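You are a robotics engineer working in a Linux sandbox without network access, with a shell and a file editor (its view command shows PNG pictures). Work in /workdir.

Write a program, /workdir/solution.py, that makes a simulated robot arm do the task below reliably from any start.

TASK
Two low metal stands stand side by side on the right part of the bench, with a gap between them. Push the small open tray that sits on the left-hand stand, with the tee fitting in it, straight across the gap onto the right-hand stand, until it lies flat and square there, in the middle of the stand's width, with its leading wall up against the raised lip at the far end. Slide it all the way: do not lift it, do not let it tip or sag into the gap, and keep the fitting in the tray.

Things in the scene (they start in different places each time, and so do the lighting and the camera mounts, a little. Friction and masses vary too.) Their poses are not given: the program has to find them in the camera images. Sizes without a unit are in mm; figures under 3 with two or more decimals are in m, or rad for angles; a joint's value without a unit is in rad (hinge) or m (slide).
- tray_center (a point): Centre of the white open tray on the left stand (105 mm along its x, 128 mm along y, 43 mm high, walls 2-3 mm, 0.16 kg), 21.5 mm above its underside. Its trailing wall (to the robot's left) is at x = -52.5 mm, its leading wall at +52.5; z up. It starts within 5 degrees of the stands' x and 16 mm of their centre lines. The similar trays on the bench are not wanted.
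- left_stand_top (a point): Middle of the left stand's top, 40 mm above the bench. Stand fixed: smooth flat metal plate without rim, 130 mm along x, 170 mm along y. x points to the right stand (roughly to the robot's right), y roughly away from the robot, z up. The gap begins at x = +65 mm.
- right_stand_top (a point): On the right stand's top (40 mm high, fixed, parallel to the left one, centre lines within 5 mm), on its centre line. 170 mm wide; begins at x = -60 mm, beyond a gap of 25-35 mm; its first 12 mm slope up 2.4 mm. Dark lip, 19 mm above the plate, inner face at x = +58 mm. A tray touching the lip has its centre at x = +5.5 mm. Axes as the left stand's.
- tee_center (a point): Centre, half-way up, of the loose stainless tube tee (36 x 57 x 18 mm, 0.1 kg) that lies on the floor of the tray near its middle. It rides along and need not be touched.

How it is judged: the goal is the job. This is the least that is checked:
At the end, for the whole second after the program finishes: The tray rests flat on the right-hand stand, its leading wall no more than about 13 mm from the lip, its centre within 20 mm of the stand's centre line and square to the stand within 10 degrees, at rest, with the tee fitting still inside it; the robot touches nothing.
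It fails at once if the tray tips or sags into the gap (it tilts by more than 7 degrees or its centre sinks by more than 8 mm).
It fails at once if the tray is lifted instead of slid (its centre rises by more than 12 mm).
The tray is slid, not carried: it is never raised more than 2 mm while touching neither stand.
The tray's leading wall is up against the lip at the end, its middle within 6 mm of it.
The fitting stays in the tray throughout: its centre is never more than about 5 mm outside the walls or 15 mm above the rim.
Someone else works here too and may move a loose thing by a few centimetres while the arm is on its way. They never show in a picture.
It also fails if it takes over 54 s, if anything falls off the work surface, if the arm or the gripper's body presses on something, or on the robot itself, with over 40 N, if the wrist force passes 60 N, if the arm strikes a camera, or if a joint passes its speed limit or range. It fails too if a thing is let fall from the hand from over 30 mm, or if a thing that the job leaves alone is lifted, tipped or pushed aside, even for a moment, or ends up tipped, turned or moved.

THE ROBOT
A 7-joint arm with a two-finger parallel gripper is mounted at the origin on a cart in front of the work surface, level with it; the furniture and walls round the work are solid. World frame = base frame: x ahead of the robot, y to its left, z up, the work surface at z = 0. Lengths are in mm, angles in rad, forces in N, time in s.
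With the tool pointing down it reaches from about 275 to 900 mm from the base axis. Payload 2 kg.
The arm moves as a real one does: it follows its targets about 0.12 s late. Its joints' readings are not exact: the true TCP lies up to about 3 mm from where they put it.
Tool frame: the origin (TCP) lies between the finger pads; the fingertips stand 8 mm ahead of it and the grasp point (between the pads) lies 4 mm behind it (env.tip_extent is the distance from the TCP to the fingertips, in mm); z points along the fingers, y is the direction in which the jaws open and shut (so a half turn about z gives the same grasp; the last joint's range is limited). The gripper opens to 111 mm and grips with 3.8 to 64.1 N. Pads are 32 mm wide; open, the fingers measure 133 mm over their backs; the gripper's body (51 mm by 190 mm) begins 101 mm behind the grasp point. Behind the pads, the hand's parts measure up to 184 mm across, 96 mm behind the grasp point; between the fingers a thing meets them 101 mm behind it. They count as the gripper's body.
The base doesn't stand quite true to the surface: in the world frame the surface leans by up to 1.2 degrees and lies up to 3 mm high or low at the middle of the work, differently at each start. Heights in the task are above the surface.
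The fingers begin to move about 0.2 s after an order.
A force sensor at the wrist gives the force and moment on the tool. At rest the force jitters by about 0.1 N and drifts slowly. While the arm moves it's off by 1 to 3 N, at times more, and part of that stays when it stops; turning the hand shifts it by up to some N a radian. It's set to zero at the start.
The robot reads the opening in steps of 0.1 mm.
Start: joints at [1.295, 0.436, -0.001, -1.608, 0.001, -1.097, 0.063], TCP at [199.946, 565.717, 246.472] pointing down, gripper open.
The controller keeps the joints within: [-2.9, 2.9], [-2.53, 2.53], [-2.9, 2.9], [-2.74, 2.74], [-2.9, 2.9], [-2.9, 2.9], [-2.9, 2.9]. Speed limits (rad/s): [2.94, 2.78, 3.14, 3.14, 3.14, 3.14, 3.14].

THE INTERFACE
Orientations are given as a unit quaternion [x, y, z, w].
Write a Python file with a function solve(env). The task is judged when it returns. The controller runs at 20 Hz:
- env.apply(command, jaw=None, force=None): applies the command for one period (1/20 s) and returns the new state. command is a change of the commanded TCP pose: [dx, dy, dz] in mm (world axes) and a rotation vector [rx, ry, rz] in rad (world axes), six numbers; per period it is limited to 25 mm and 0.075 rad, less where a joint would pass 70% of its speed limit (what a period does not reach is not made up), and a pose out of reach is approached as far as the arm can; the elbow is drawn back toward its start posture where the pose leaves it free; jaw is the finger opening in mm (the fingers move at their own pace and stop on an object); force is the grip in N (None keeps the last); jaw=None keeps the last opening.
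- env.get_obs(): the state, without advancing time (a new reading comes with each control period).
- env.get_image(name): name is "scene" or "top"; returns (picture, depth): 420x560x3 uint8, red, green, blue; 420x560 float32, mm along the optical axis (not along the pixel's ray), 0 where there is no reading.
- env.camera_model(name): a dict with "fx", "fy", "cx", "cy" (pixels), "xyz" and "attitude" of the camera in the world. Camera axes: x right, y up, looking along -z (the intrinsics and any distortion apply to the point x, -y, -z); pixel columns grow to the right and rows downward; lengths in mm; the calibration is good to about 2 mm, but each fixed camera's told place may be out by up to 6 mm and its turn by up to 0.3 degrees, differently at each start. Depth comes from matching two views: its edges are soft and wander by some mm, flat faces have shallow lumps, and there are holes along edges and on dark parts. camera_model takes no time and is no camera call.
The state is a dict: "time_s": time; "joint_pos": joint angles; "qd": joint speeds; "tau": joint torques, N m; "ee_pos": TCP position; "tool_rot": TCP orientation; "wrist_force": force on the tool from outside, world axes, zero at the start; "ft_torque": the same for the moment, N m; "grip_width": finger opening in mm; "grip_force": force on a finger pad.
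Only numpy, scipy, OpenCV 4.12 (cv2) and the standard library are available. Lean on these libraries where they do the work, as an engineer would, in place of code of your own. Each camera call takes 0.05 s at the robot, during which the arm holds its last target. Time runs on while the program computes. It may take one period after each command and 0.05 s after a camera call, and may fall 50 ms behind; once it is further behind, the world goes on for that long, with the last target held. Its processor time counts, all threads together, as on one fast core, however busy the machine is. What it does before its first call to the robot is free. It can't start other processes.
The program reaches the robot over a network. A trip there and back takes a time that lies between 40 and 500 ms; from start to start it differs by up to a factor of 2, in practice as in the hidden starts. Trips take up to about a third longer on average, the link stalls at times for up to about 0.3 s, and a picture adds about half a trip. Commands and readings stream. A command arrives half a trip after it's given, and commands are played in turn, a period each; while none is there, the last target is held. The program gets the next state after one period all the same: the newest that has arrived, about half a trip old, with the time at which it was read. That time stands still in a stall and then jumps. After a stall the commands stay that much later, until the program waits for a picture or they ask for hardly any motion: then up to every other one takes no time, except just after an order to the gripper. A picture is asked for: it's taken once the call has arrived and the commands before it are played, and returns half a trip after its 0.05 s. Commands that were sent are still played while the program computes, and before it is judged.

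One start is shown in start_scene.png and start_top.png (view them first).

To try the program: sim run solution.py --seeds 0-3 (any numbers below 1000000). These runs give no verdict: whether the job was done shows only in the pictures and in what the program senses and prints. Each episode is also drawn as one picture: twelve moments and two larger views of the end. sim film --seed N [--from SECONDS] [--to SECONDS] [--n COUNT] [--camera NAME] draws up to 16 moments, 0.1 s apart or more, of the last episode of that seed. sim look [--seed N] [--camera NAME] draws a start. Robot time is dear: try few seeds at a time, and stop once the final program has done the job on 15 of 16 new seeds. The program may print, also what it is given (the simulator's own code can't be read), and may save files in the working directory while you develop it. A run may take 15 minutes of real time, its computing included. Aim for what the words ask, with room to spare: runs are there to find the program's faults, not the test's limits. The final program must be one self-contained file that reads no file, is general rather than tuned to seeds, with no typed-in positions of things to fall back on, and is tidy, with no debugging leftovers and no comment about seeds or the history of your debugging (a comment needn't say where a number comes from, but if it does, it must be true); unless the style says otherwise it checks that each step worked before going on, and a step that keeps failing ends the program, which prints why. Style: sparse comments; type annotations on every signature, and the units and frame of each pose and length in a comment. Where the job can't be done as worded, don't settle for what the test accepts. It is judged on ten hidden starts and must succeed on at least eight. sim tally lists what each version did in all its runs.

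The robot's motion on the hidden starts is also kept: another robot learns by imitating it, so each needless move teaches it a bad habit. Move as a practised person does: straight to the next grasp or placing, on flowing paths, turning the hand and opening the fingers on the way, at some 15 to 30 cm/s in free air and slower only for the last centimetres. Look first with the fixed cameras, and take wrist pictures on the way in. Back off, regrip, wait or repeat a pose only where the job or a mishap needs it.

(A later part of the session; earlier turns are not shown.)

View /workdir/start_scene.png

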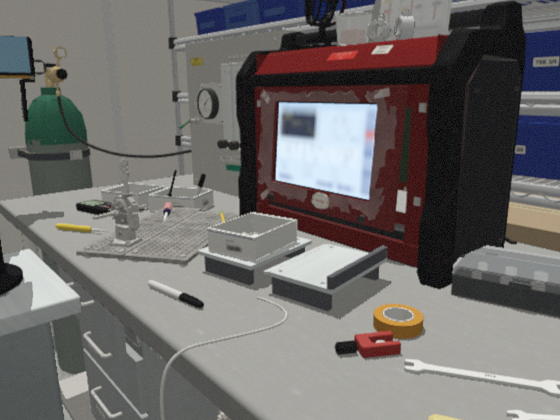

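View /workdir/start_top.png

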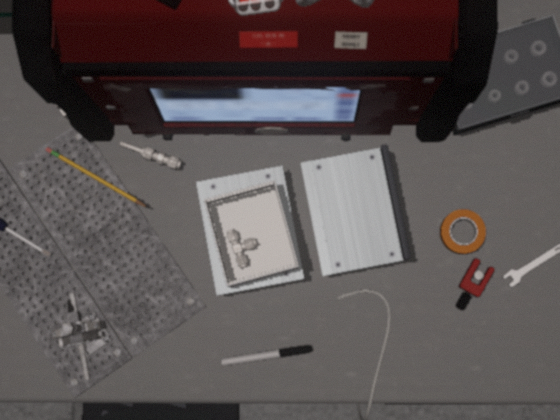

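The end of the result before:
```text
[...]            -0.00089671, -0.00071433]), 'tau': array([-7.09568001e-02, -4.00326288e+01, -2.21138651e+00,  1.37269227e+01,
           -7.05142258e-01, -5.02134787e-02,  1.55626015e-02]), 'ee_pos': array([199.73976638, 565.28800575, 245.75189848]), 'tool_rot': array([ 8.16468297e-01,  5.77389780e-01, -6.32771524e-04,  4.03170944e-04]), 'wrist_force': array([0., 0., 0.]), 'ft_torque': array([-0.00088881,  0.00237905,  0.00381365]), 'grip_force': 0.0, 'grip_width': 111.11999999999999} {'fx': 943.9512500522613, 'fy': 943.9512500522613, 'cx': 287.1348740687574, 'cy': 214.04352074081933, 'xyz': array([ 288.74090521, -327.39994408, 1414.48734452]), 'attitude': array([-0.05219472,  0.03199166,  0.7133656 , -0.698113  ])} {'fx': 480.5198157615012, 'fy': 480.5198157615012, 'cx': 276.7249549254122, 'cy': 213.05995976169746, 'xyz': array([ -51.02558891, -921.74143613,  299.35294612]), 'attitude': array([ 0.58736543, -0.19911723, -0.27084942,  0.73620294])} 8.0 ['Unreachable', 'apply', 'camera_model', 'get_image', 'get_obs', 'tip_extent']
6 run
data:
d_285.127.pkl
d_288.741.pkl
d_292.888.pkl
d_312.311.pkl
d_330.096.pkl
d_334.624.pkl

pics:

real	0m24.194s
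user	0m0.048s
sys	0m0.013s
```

```bash
cd /workdir; cat > viz.py <<'E'
import numpy as np,pickle,glob,cv2
from scipy.spatial.transform import Rotation as R
def cloud(dep,m):
    v,u=np.indices(dep.shape)
    p=np.stack([(u-m['cx'])/m['fx']*dep,-(v-m['cy'])/m['fy']*dep,-dep],-1)
    return p@R.from_quat(m['attitude']).as_matrix().T+m['xyz']
def col(z,lo,hi,ok):
    c=cv2.applyColorMap(np.clip((z-lo)/(hi-lo)*255,0,255).astype('u1'),cv2.COLORMAP_TURBO);c[~ok]=0;return c
if __name__=='__main__':
  for n,sl in (('top',np.s_[100:340,150:470]),('scene',np.s_[140:380,140:460])):
    rows=[]
    for f in sorted(glob.glob('data/d_*.pkl')):
        d=pickle.load(open(f,'rb'));im,dep=d[n][0];P=cloud(dep,d[n+'_m'])
        rows.append(np.hstack([im[sl][...,::-1],col(P[...,2],-10,100,dep>0)[sl]]))
    cv2.imwrite(f'pics/{n}.png',cv2.resize(np.hstack([np.vstack(rows[:3]),np.vstack(rows[3:6])]),None,fx=1.5,fy=1.5))
  im,dep=d['top'][0];P=cloud(dep,d['top_m'])
  # height map
  H=np.full((700,700),-50.)
  for n in('top','scene'):
    im,dep=d[n][0];P=cloud(dep,d[n+'_m'])[dep>0]
    r=((1100-P[:,0])/2).astype(int);c=((700-P[:,1])/2).astype(int);ok=(r>=0)&(r<700)&(c>=0)&(c<700)
    np.maximum.at(H,(r[ok],c[ok]),P[ok,2])
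  c=col(H,-10,500,H>-50)
  for x in range(-200,1100,100):cv2.putText(c,str(x),(0,(1100-x)//2),0,.4,(255,255,255));c[(1100-x)//2,::4]=255
  for y in range(-600,700,100):cv2.putText(c,str(y),((700-y)//2,690),0,.4,(255,255,255));c[::4,(700-y)//2]=255
  cv2.imwrite('pics/h.png',cv2.resize(c,None,fx=1.5,fy=1.5))
E
python3 viz.py
```

View /workdir/pics/top.png

View /workdir/pics/scene.png

View /workdir/pics/h.png

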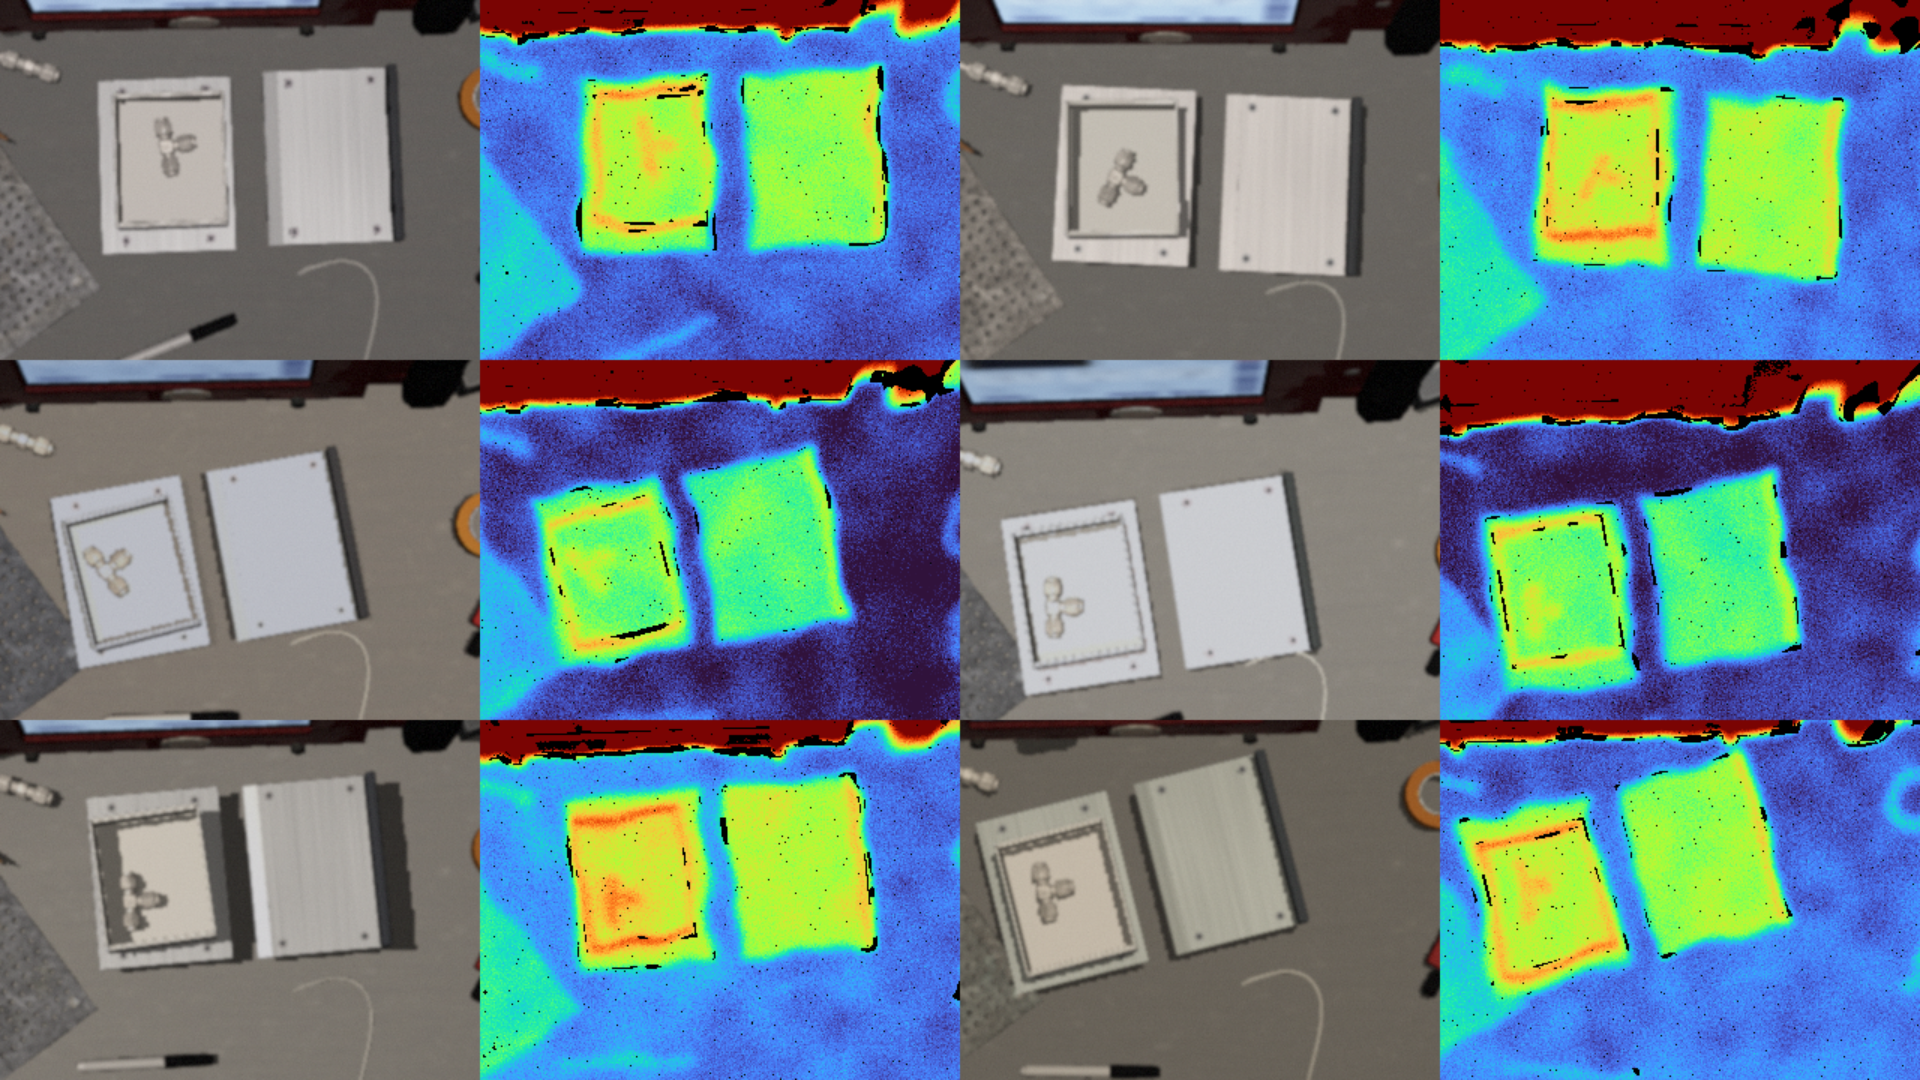

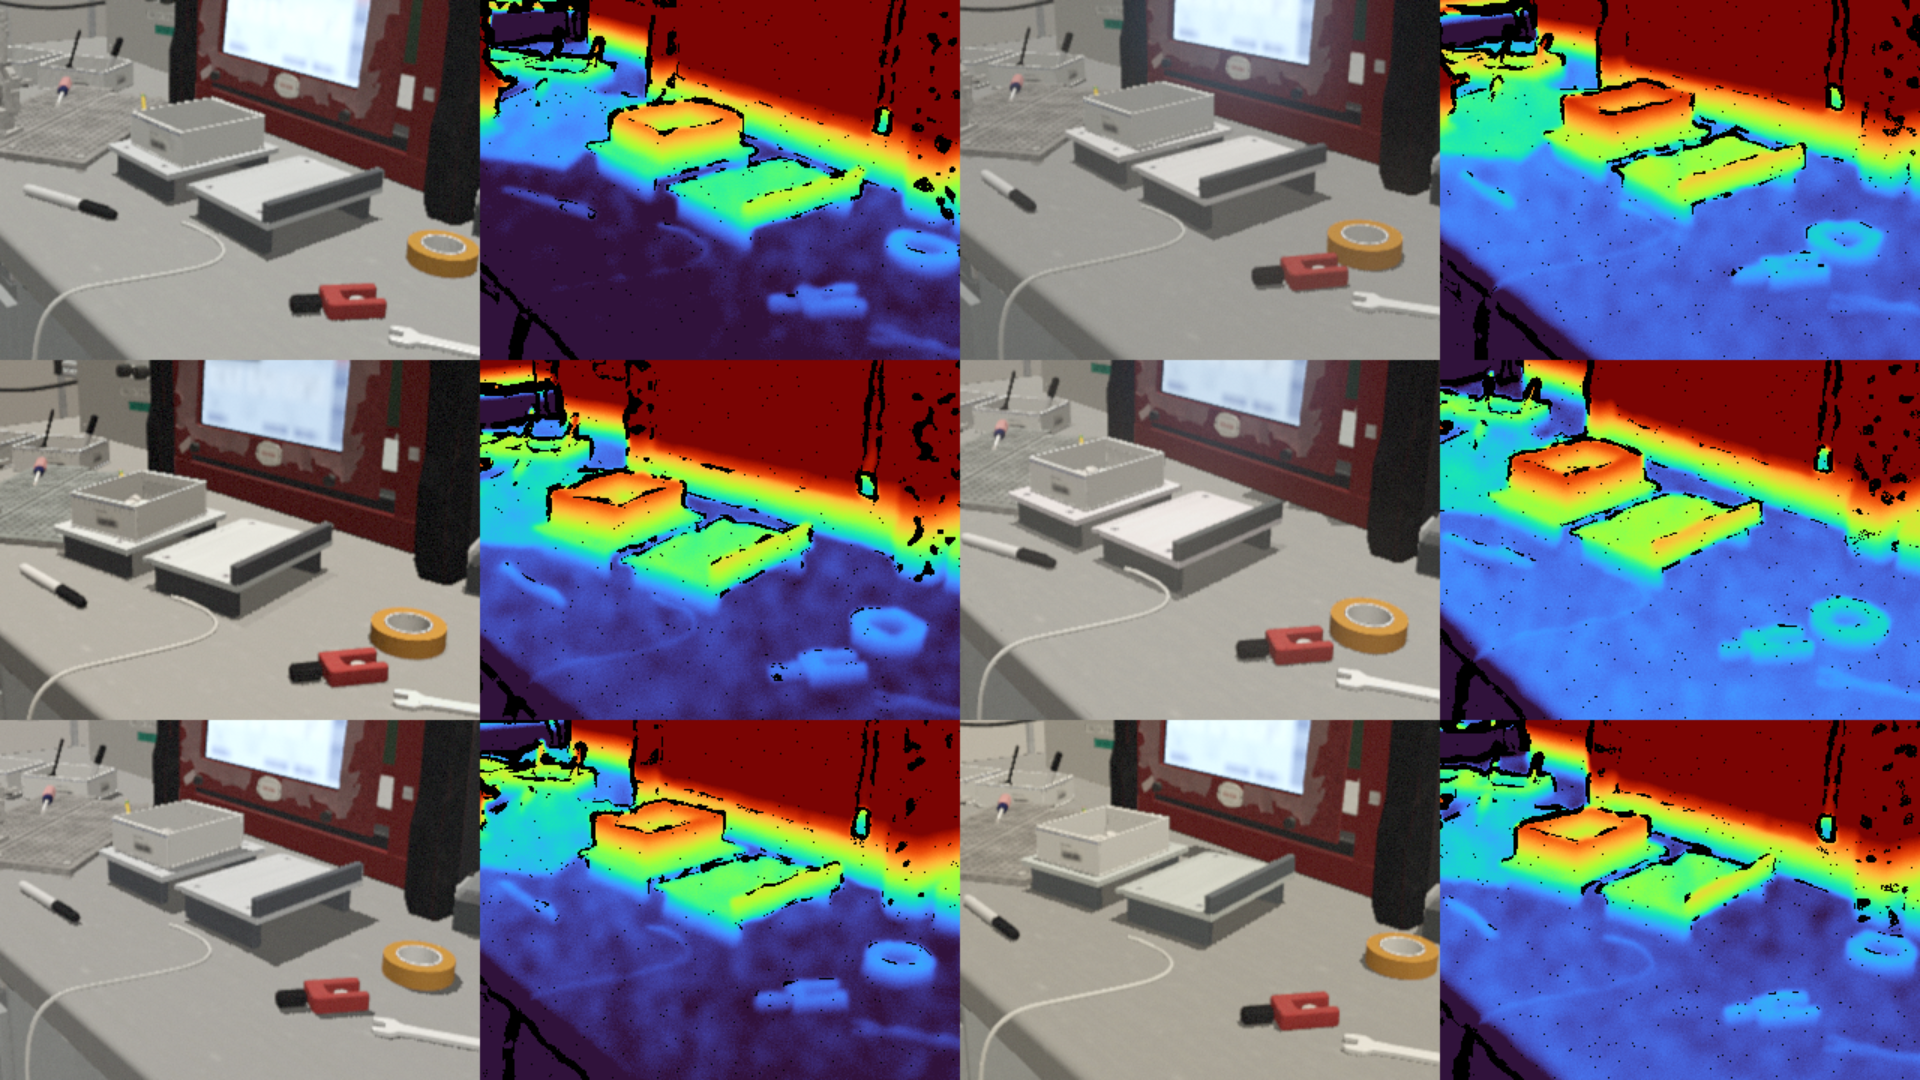

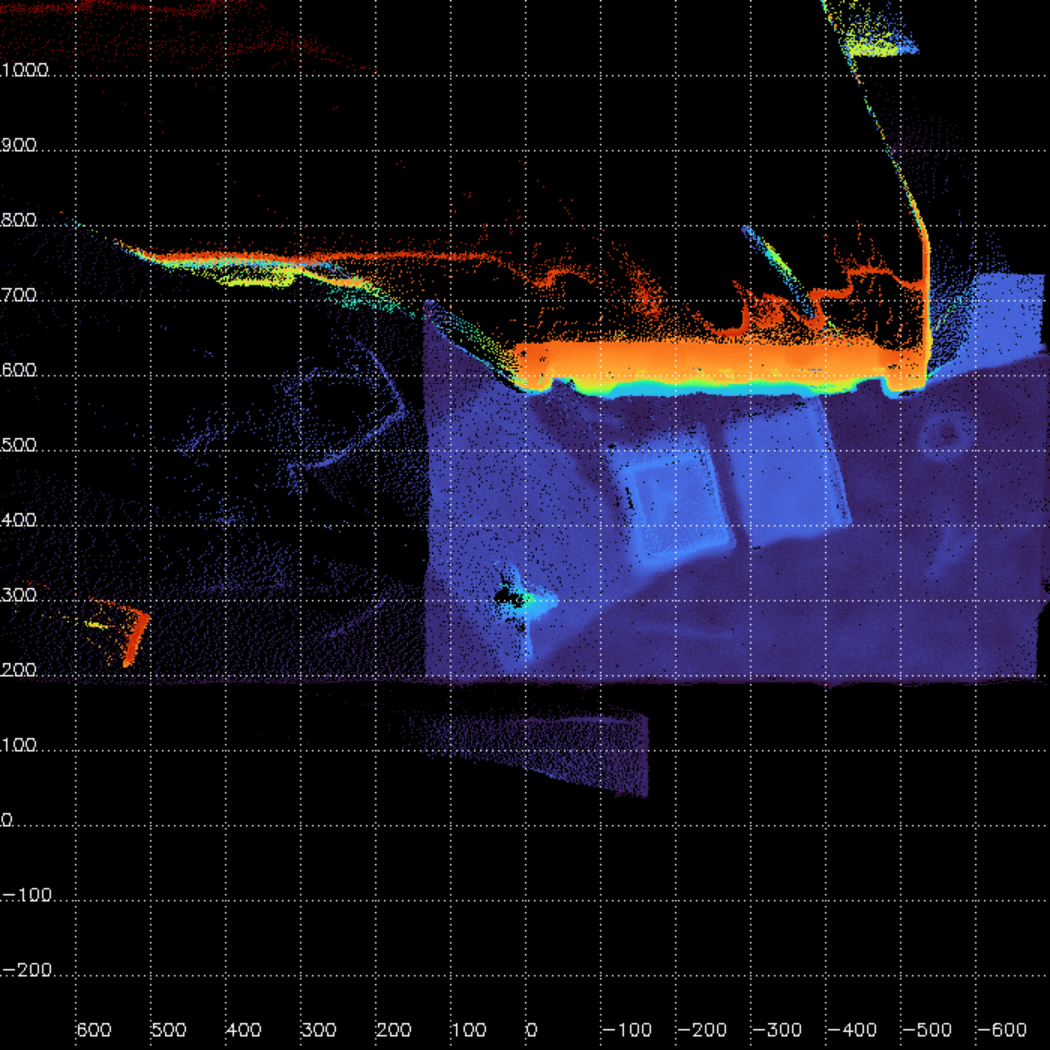

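```bash
cd /workdir; cat > v2.py <<'E'
from viz import *
rows=[];r2=[];r3=[]
for f in sorted(glob.glob('data/d_*.pkl')):
    d=pickle.load(open(f,'rb'));print(f)
    for n in('top','scene'):
      for k in (0,1):
        im,dep=d[n][k];P=cloud(dep,d[n+'_m'])[dep>0]
        Q=P[(P[:,0]>230)&(P[:,0]<560)&(P[:,1]<-150)&(P[:,1]>-550)&(abs(P[:,2])<20)]
        A=np.c_[Q[:,0]-420,Q[:,1]+280,np.ones(len(Q))];w=np.ones(len(Q),bool)
        for t in(8,5,4,4):c=np.linalg.lstsq(A[w],Q[w,2],rcond=None)[0];w=abs(A@c-Q[:,2])<t
        F=P[(P[:,0]>200)&(P[:,0]<520)&(P[:,1]<330)&(P[:,1]>-130)&(P[:,2]>100)]
        print(' ',n,np.degrees(c[:2]).round(2),c[2].round(1),(A@c-Q[:,2])[w].std().round(2),'fix',F.min(0).round(),F.max(0).round())
    rows.append(cv2.resize(d['top'][0][0][130:330,155:335,::-1],None,fx=3.5,fy=3.5,interpolation=cv2.INTER_CUBIC))
    r2.append(cv2.resize(d['scene'][0][0][0:300,0:200,::-1],None,fx=3,fy=3,interpolation=cv2.INTER_CUBIC))
cv2.imwrite('pics/a.png',np.vstack([np.hstack(rows[:3]),np.hstack(rows[3:])]))
cv2.imwrite('pics/b.png',np.hstack(r2[1:4]))
E
python3 v2.py
```

View /workdir/pics/a.png

View /workdir/pics/b.png

```text
data/d_285.127.pkl
  top [1.09 0.38] 4.4 2.14 fix [277. -38. 100.] [313.  11. 183.]
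  top [1.13 0.46] 4.6 2.13 fix [274. -41. 100.] [314.  11. 184.]
  scene [1.38 0.26] -6.5 1.4 fix [282. -22. 100.] [387. 242. 173.]
  scene [1.4  0.34] -6.2 1.38 fix [285. -27. 100.] [352. 152. 172.]
data/d_288.741.pkl
  top [0.41 1.26] -3.5 2.16 fix [280. -31. 100.] [314.  16. 184.]
  top [0.33 1.28] -3.8 2.17 fix [280. -32. 100.] [317.  16. 183.]
  scene [-0.16  0.77] -2.1 1.41 fix [279. -42. 100.] [441. 314. 188.]
  scene [-0.03  0.88] -1.7 1.38 fix [278. -43. 100.] [400. 233. 186.]
data/d_292.888.pkl
  top [0.36 1.36] 10.8 2.14 fix [279. -33. 100.] [331.  18. 194.]
  top [0.59 1.5 ] 11.6 2.14 fix [280. -33. 100.] [327.  21. 192.]
  scene [0.25 1.16] -1.5 1.56 fix [275. -36. 100.] [357. 127. 188.]
  scene [0.35 1.08] -1.4 1.44 fix [274. -34. 100.] [394. 254. 188.]
data/d_312.311.pkl
  top [-0.27  0.79] 8.4 2.13 fix [283. -36. 100.] [325.  22. 194.]
  top [-0.35  0.84] 8.3 2.14 fix [284. -35. 100.] [322.  20. 193.]
  scene [-0.27  0.95] 6.3 1.42 fix [272. -46. 100.] [327.  30. 191.]
  scene [-0.14  1.06] 7.1 1.51 fix [273. -44. 100.] [439. 327. 189.]
data/d_330.096.pkl
  top [-1.12 -0.03] -4.5 2.13 fix [279. -27. 100.] [310.  21. 176.]
  top [-1.05  0.01] -4.4 2.15 fix [279. -25. 100.] [313.  19. 179.]
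  scene [-0.72 -0.28] 4.7 1.39 fix [276. -38. 100.] [422. 301. 188.]
  scene [-0.68 -0.23] 4.9 1.4 fix [275. -41. 100.] [422. 298. 190.]
data/d_334.624.pkl
  top [-1.35  0.09] 5.2 2.13 fix [282. -26. 100.] [313.  28. 187.]
  top [-1.09  0.29] 5.6 2.14 fix [280. -30. 100.] [309.  25. 190.]
  scene [-1.    0.16] -0.6 1.44 fix [279. -36. 100.] [372. 159. 184.]
  scene [-0.9   0.12] -0.6 1.43 fix [282. -39. 100.] [436. 308. 184.]
```

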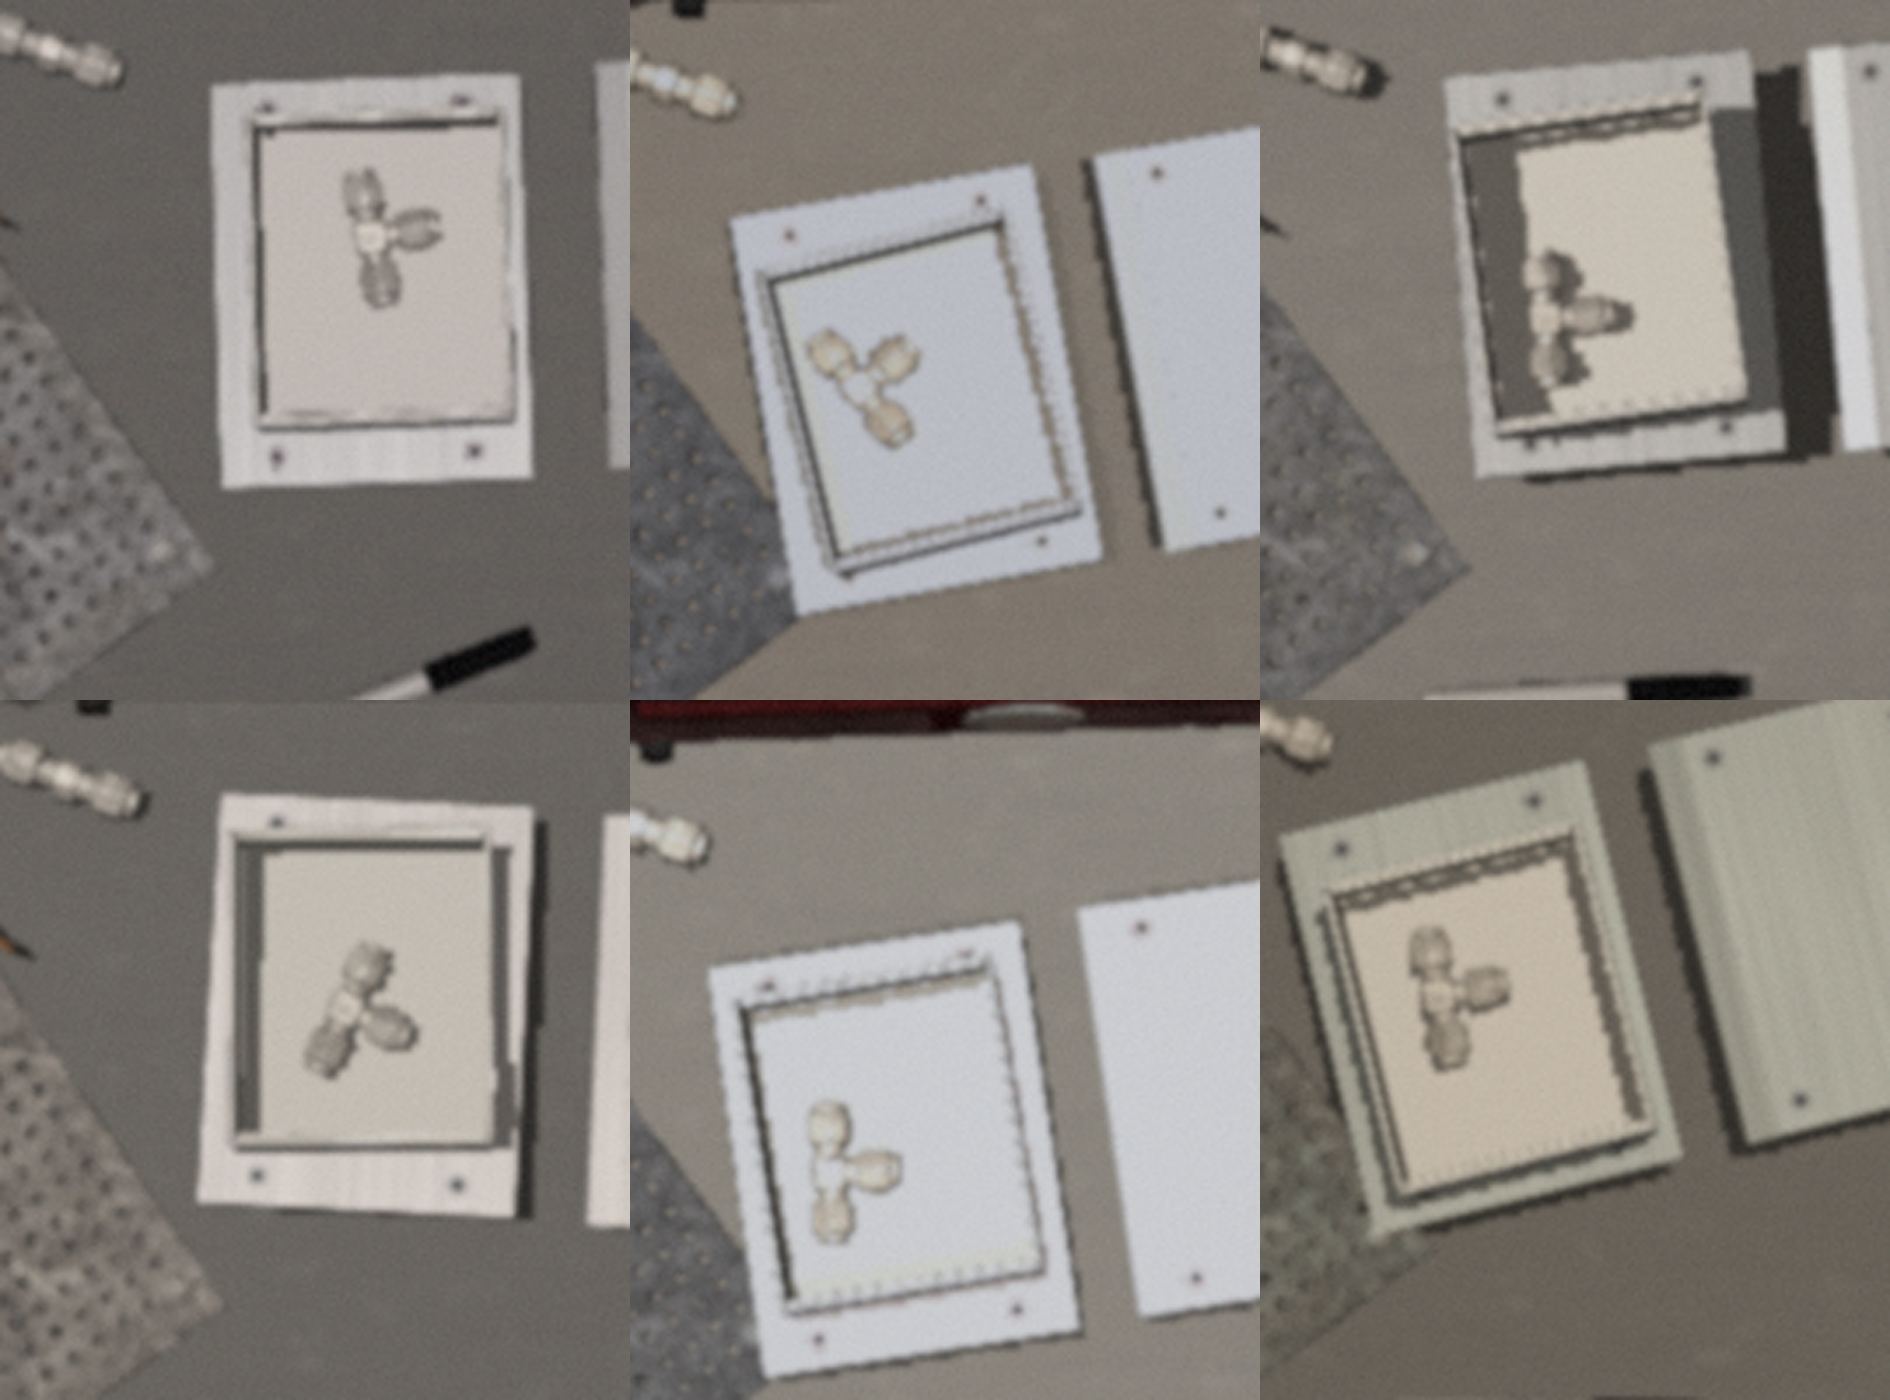

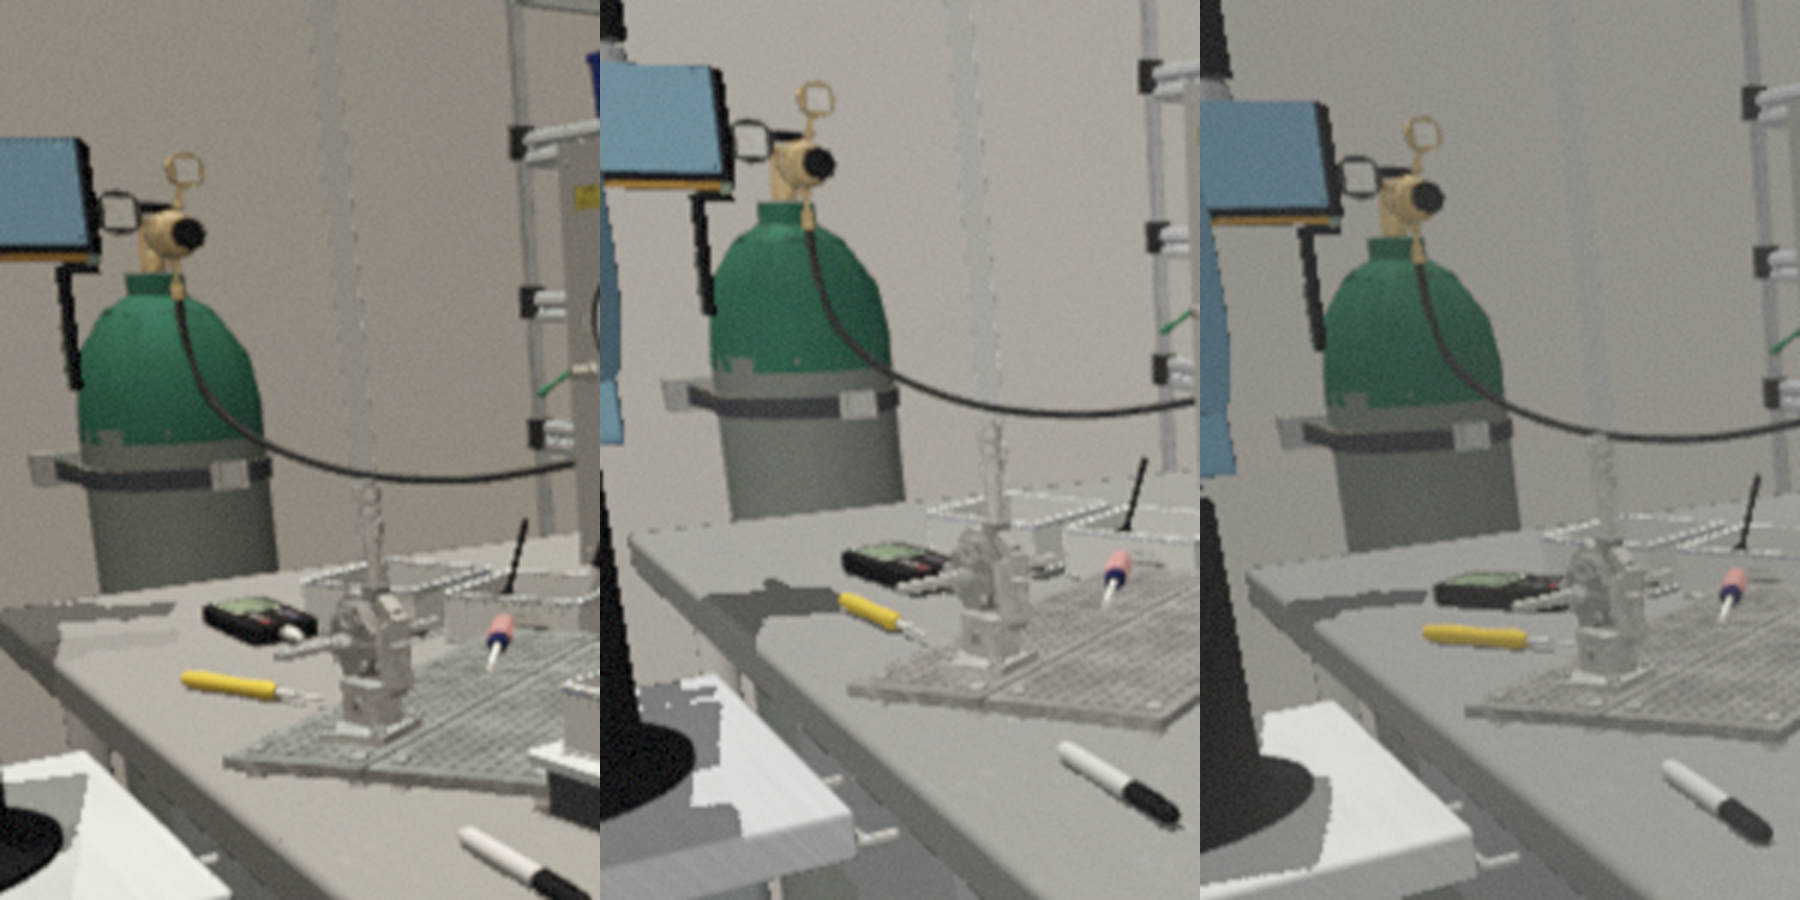

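```bash
cd /workdir; cat > per.py <<'E'
from __future__ import annotations

from dataclasses import dataclass
from typing import Any

import cv2
import numpy as np
from scipy.ndimage import map_coordinates
from scipy.optimize import least_squares
from scipy.spatial.transform import Rotation

Array = np.ndarray

# Sizes in mm. Stand frame: origin at right_stand_top, x toward the lip, z up.
TRAY_HALF = np.array([52.5, 64.0])
TRAY_HEIGHT = 43.0
STAND_HEIGHT = 40.0
STAND_HALF_WIDTH = 85.0
LEFT_LENGTH = 130.0
RIGHT_START = -60.0
MEAN_GAP = 30.0
LIP_X = 58.0
LIP_HEIGHT = 19.0


class StepFailed(Exception):
    """A step of the job did not work."""


@dataclass
class Frame:
    origin: Array  # mm, world
    axes: Array  # columns are the frame's unit axes in the world

    def to_world(self, points: Array) -> Array:
        return np.asarray(points) @ self.axes.T + self.origin

    def to_local(self, points: Array) -> Array:
        return (np.asarray(points) - self.origin) @ self.axes

    def moved(self, shift: Array, yaw: float = 0.0) -> Frame:
        # shift: mm, this frame; yaw: rad about this frame's z
        return Frame(self.to_world(shift), self.axes @ turn_z(yaw))


def turn_z(angle: float) -> Array:
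    c, s = np.cos(angle), np.sin(angle)
    return np.array([[c, -s, 0.0], [s, c, 0.0], [0.0, 0.0, 1.0]])


class View:
    """One picture from a fixed camera; all points are in mm, world."""

    def __init__(self, env: Any, name: str) -> None:
        self.picture, self.depth = env.get_image(name)
        depth = self.depth
        model = env.camera_model(name)
        self.camera = Frame(np.asarray(model["xyz"]), Rotation.from_quat(model["attitude"]).as_matrix() * [1, -1, -1])
        self.focal = np.array([model["fx"], model["fy"]])
        self.centre = np.array([model["cx"], model["cy"]])
        self.grey = cv2.cvtColor(self.picture, cv2.COLOR_RGB2GRAY).astype(np.float32)
        rows, cols = np.nonzero(depth)
        rays = np.c_[(np.c_[cols, rows] - self.centre) / self.focal, np.ones(len(rows))]
        self.cloud = self.camera.to_world(rays * depth[rows, cols, None])

    def project(self, points: Array) -> Array:
        local = self.camera.to_local(points)
        return local[..., :2] / local[..., 2:] * self.focal + self.centre

    def brightness(self, points: Array) -> Array:
        pixels = self.project(points)
        return map_coordinates(self.grey, [pixels[..., 1], pixels[..., 0]], order=1, mode="nearest")


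def fit_bench(cloud: Array) -> Frame:
    # cloud: mm, world. The result lies in the bench plane, x to the robot's right.
    points = cloud[np.abs(cloud[:, 2]) < 30.0][::7]
    terms = np.c_[points[:, :2], np.ones(len(points))]
    rng = np.random.default_rng(0)
    picks = rng.integers(len(points), size=(150, 3))
    planes = (np.linalg.pinv(terms[picks]) @ points[picks, 2:])[..., 0]
    plane = planes[(np.abs(planes @ terms[::8].T - points[::8, 2]) < 3.0).sum(axis=1).argmax()]
    for _ in range(4):
        near = np.abs(terms @ plane - points[:, 2]) < 5.0
        plane = np.linalg.lstsq(terms[near], points[near, 2], rcond=None)[0]
    up = np.array([-plane[0], -plane[1], 1.0])
    right = np.array([0.0, -1.0, -plane[1]])
    axes = np.c_[right, np.cross(up, right), up]
    return Frame(np.array([0.0, 0.0, plane[2]]), axes / np.linalg.norm(axes, axis=0))


def search_stands(top: View) -> Frame:
    """Rough stand frame, from matching the pair's footprint to the height map."""
    cell = 3.0  # mm
    bench = fit_bench(top.cloud)
    points = bench.to_local(top.cloud)
    points = points[np.abs(points[:, 2] - 40.0) < 55.0]
    corner = points[:, :2].min(axis=0) - 150.0
    index = np.rint((points[:, :2] - corner) / cell).astype(int)
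    raised = np.zeros(index.max(axis=0)[::-1] + 50, np.float32)
    raised[index[:, 1], index[:, 0]] = np.where(points[:, 2] > 26.0, 1.0, -1.0)
    half = 60
    middle = np.array([-80.0, 0.0, 0.0])  # mm, stand frame: middle of the pair
    rows, cols = np.mgrid[-half:half + 1, -half:half + 1] * cell
    best_score, best = 0.0, bench
    for yaw in np.radians(np.arange(-30.0, 31.0, 2.0)):
        x = np.cos(yaw) * cols + np.sin(yaw) * rows + middle[0]
        y = np.cos(yaw) * rows - np.sin(yaw) * cols
        outside = np.maximum(np.abs(x - middle[0]) - 142.0, np.abs(y) - STAND_HALF_WIDTH)
        plates = (outside < 0.0) & ((x > RIGHT_START) | (x < RIGHT_START - MEAN_GAP))
        around = (outside < 20.0) & ~plates
        template = (plates / plates.sum() - around / around.sum()).astype(np.float32) / 2.0
        _, score, _, at = cv2.minMaxLoc(cv2.matchTemplate(raised, template, cv2.TM_CCORR))
        if score > best_score:
            place = np.r_[corner + (np.array(at) + half) * cell, STAND_HEIGHT]
            best_score, best = score, bench.moved(place, yaw).moved(-middle)
    print('score',best_score)
    if best_score < 0.55:
        raise StepFailed("the two stands are not to be seen")
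    return best


def edge_points(view: View, frame: Frame, start: Array, end: Array, outward: Array, reach: float) -> Array:
    """Where the picture steps from bright to dark across a line; mm, in `frame`."""
    step = 0.5
    offsets = np.arange(-reach, reach + step, step)
    line = np.linspace(start, end, 24)
    strip = view.brightness(frame.to_world(line[:, None] + offsets[:, None] * np.asarray(outward)))
    slope = np.gradient(cv2.GaussianBlur(strip, (0, 0), 1.5, sigmaY=0.7), axis=1)
    return line + offsets[slope.argmin(axis=1), None] * np.asarray(outward)


def refine_stands(top: View, frame: Frame) -> Frame:
    w = STAND_HALF_WIDTH
    for reach in (13.0, 8.0):
        far = edge_points(top, frame, [-42, w, 0], [48, w, 0], [0, 1, 0], reach)
        near = edge_points(top, frame, [-42, -w, 0], [48, -w, 0], [0, -1, 0], reach)
        lip = edge_points(top, frame, [LIP_X, -62, 0], [LIP_X, 62, 0], [1, 0, 0], reach)
        lfar = edge_points(top, frame, [-210, w, 0], [-100, w, 0], [0, 1, 0], reach)
        lnear = edge_points(top, frame, [-210, -w, 0], [-100, -w, 0], [0, -1, 0], reach)
        def misfit(p):
            loc=lambda q:(q-[p[0],p[1],0])@turn_z(p[2])
            return np.r_[loc(far)[:,1]-w-p[4],loc(near)[:,1]+w+p[4],loc(lip)[:,0]-LIP_X,loc(lfar)[:,1]-w-p[3]-p[4],loc(lnear)[:,1]+w-p[3]+p[4]]
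        fit=least_squares(misfit,np.zeros(5),loss='soft_l1',f_scale=.5,x_scale=[1,1,.01,1,1])
        p=fit.x;print(p.round(3),np.median(abs(fit.fun.reshape(5,-1)),1).round(2))
        frame=frame.moved([p[0],p[1],0],p[2])
    return frame
E
cat > t1.py <<'E'
from per import *
import pickle,glob,time
class E:
    def __init__(s,d):s.d=d
    def get_image(s,n):return s.d[n][0]
    def camera_model(s,n):return s.d[n+'_m']
if __name__=='__main__':
  out=[]
  for f in sorted(glob.glob('data/d_*.pkl')):
    e=E(pickle.load(open(f,'rb')));t=time.process_time()
    top=View(e,'top');sc=View(e,'scene');S=refine_stands(top,search_stands(top));print(f,S.origin.round(1),np.degrees(np.arctan2(S.axes[1,1],S.axes[0,1])),time.process_time()-t)
    P=S.to_local(sc.cloud);P=P[(abs(P[:,0]+80)<200)&(abs(P[:,1])<140)]
    P[:,2]-=np.median(P[P[:,2]<-20,2])+40
    im=np.zeros((900,960,3),'u1')
    c=cv2.applyColorMap(np.clip((P[:,2]+10)*4.5,0,255).astype('u1'),cv2.COLORMAP_TURBO)[:,0]
    for x in(-220,-90,-60,58):im[:,int((x+235)*3)]=70
    for y in(-85,0,85):im[int((100-y)*3)]=70
    for z in(0,19,43,-40):im[int(770-z*3)]=70
    for p,k in zip(P,c):
        if abs(p[1])<100 and p[2]<55:
            if p[2]>-10:cv2.circle(im,(int((p[0]+235)*3),int((100-p[1])*3)),1,k.tolist(),-1)
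            if abs(p[1])<45:cv2.circle(im,(int((p[0]+235)*3),int(770-p[2]*3)),1,k.tolist(),-1)
    out.append(im)
  cv2.imwrite('pics/a.png',cv2.resize(np.vstack([np.hstack(out[:3]),np.hstack(out[3:6])]),None,fx=.68,fy=.68,interpolation=cv2.INTER_AREA))
E
OMP_NUM_THREADS=1 python3 t1.py
```

View /workdir/pics/a.png

```text
score 0.8450934886932373
[-3.819  0.493  0.02  -3.218 -0.365] [0.2  0.21 0.42 0.25 0.23]
[-6.900e-02  7.000e-03  1.000e-03 -3.143e+00 -3.670e-01] [0.24 0.14 0.4  0.11 0.17]
data/d_285.127.pkl [ 456.  -405.2   43.6] 1.149219541894632 0.243000838
score 0.8896588683128357
[-5.379  0.616  0.021  1.939 -0.41 ] [0.13 0.12 0.13 0.13 0.15]
[ 0.015  0.024  0.     1.969 -0.48 ] [0.04 0.   0.02 0.   0.04]
data/d_288.741.pkl [ 439.5 -363.6   34.3] 9.203816914687245 0.18734804699999996
score 0.8651175498962402
[-7.118 -4.269 -0.012  2.113 -0.657] [0.16 0.2  0.13 0.13 0.14]
[-0.    -0.021 -0.     2.063 -0.637] [0.17 0.12 0.01 0.03 0.25]
data/d_292.888.pkl [ 468.3 -390.4   48.7] 3.2776161641991504 0.14459143200000013
score 0.8671611547470093
[-1.776  1.314  0.024  1.51  -0.233] [0.2  0.13 0.13 0.18 0.13]
[-0.000e+00  1.000e-03 -0.000e+00  1.407e+00 -2.760e-01] [0.24 0.24 0.01 0.22 0.25]
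data/d_312.311.pkl [ 451.6 -389.5   46.5] -2.664317839181521 0.17361368300000013
score 0.8806270360946655
[-3.95  -1.996 -0.021 -1.308 -0.047] [0.13 0.24 0.12 0.11 0.14]
[-0.000e+00 -3.900e-02 -1.000e-03 -1.457e+00 -2.700e-02] [0.07 0.04 0.03 0.11 0.25]
data/d_330.096.pkl [ 428.5 -361.2   35.6] 6.749790456044168 0.183507686
score 0.8582426309585571
[-6.649 -2.432 -0.019  0.44  -0.471] [0.14 0.12 0.29 0.13 0.13]
[-0.044 -0.016 -0.     0.436 -0.471] [0.01 0.05 0.25 0.03 0.09]
data/d_334.624.pkl [ 464.6 -336.4   44. ] 12.899505376793359 0.17484254499999996
```

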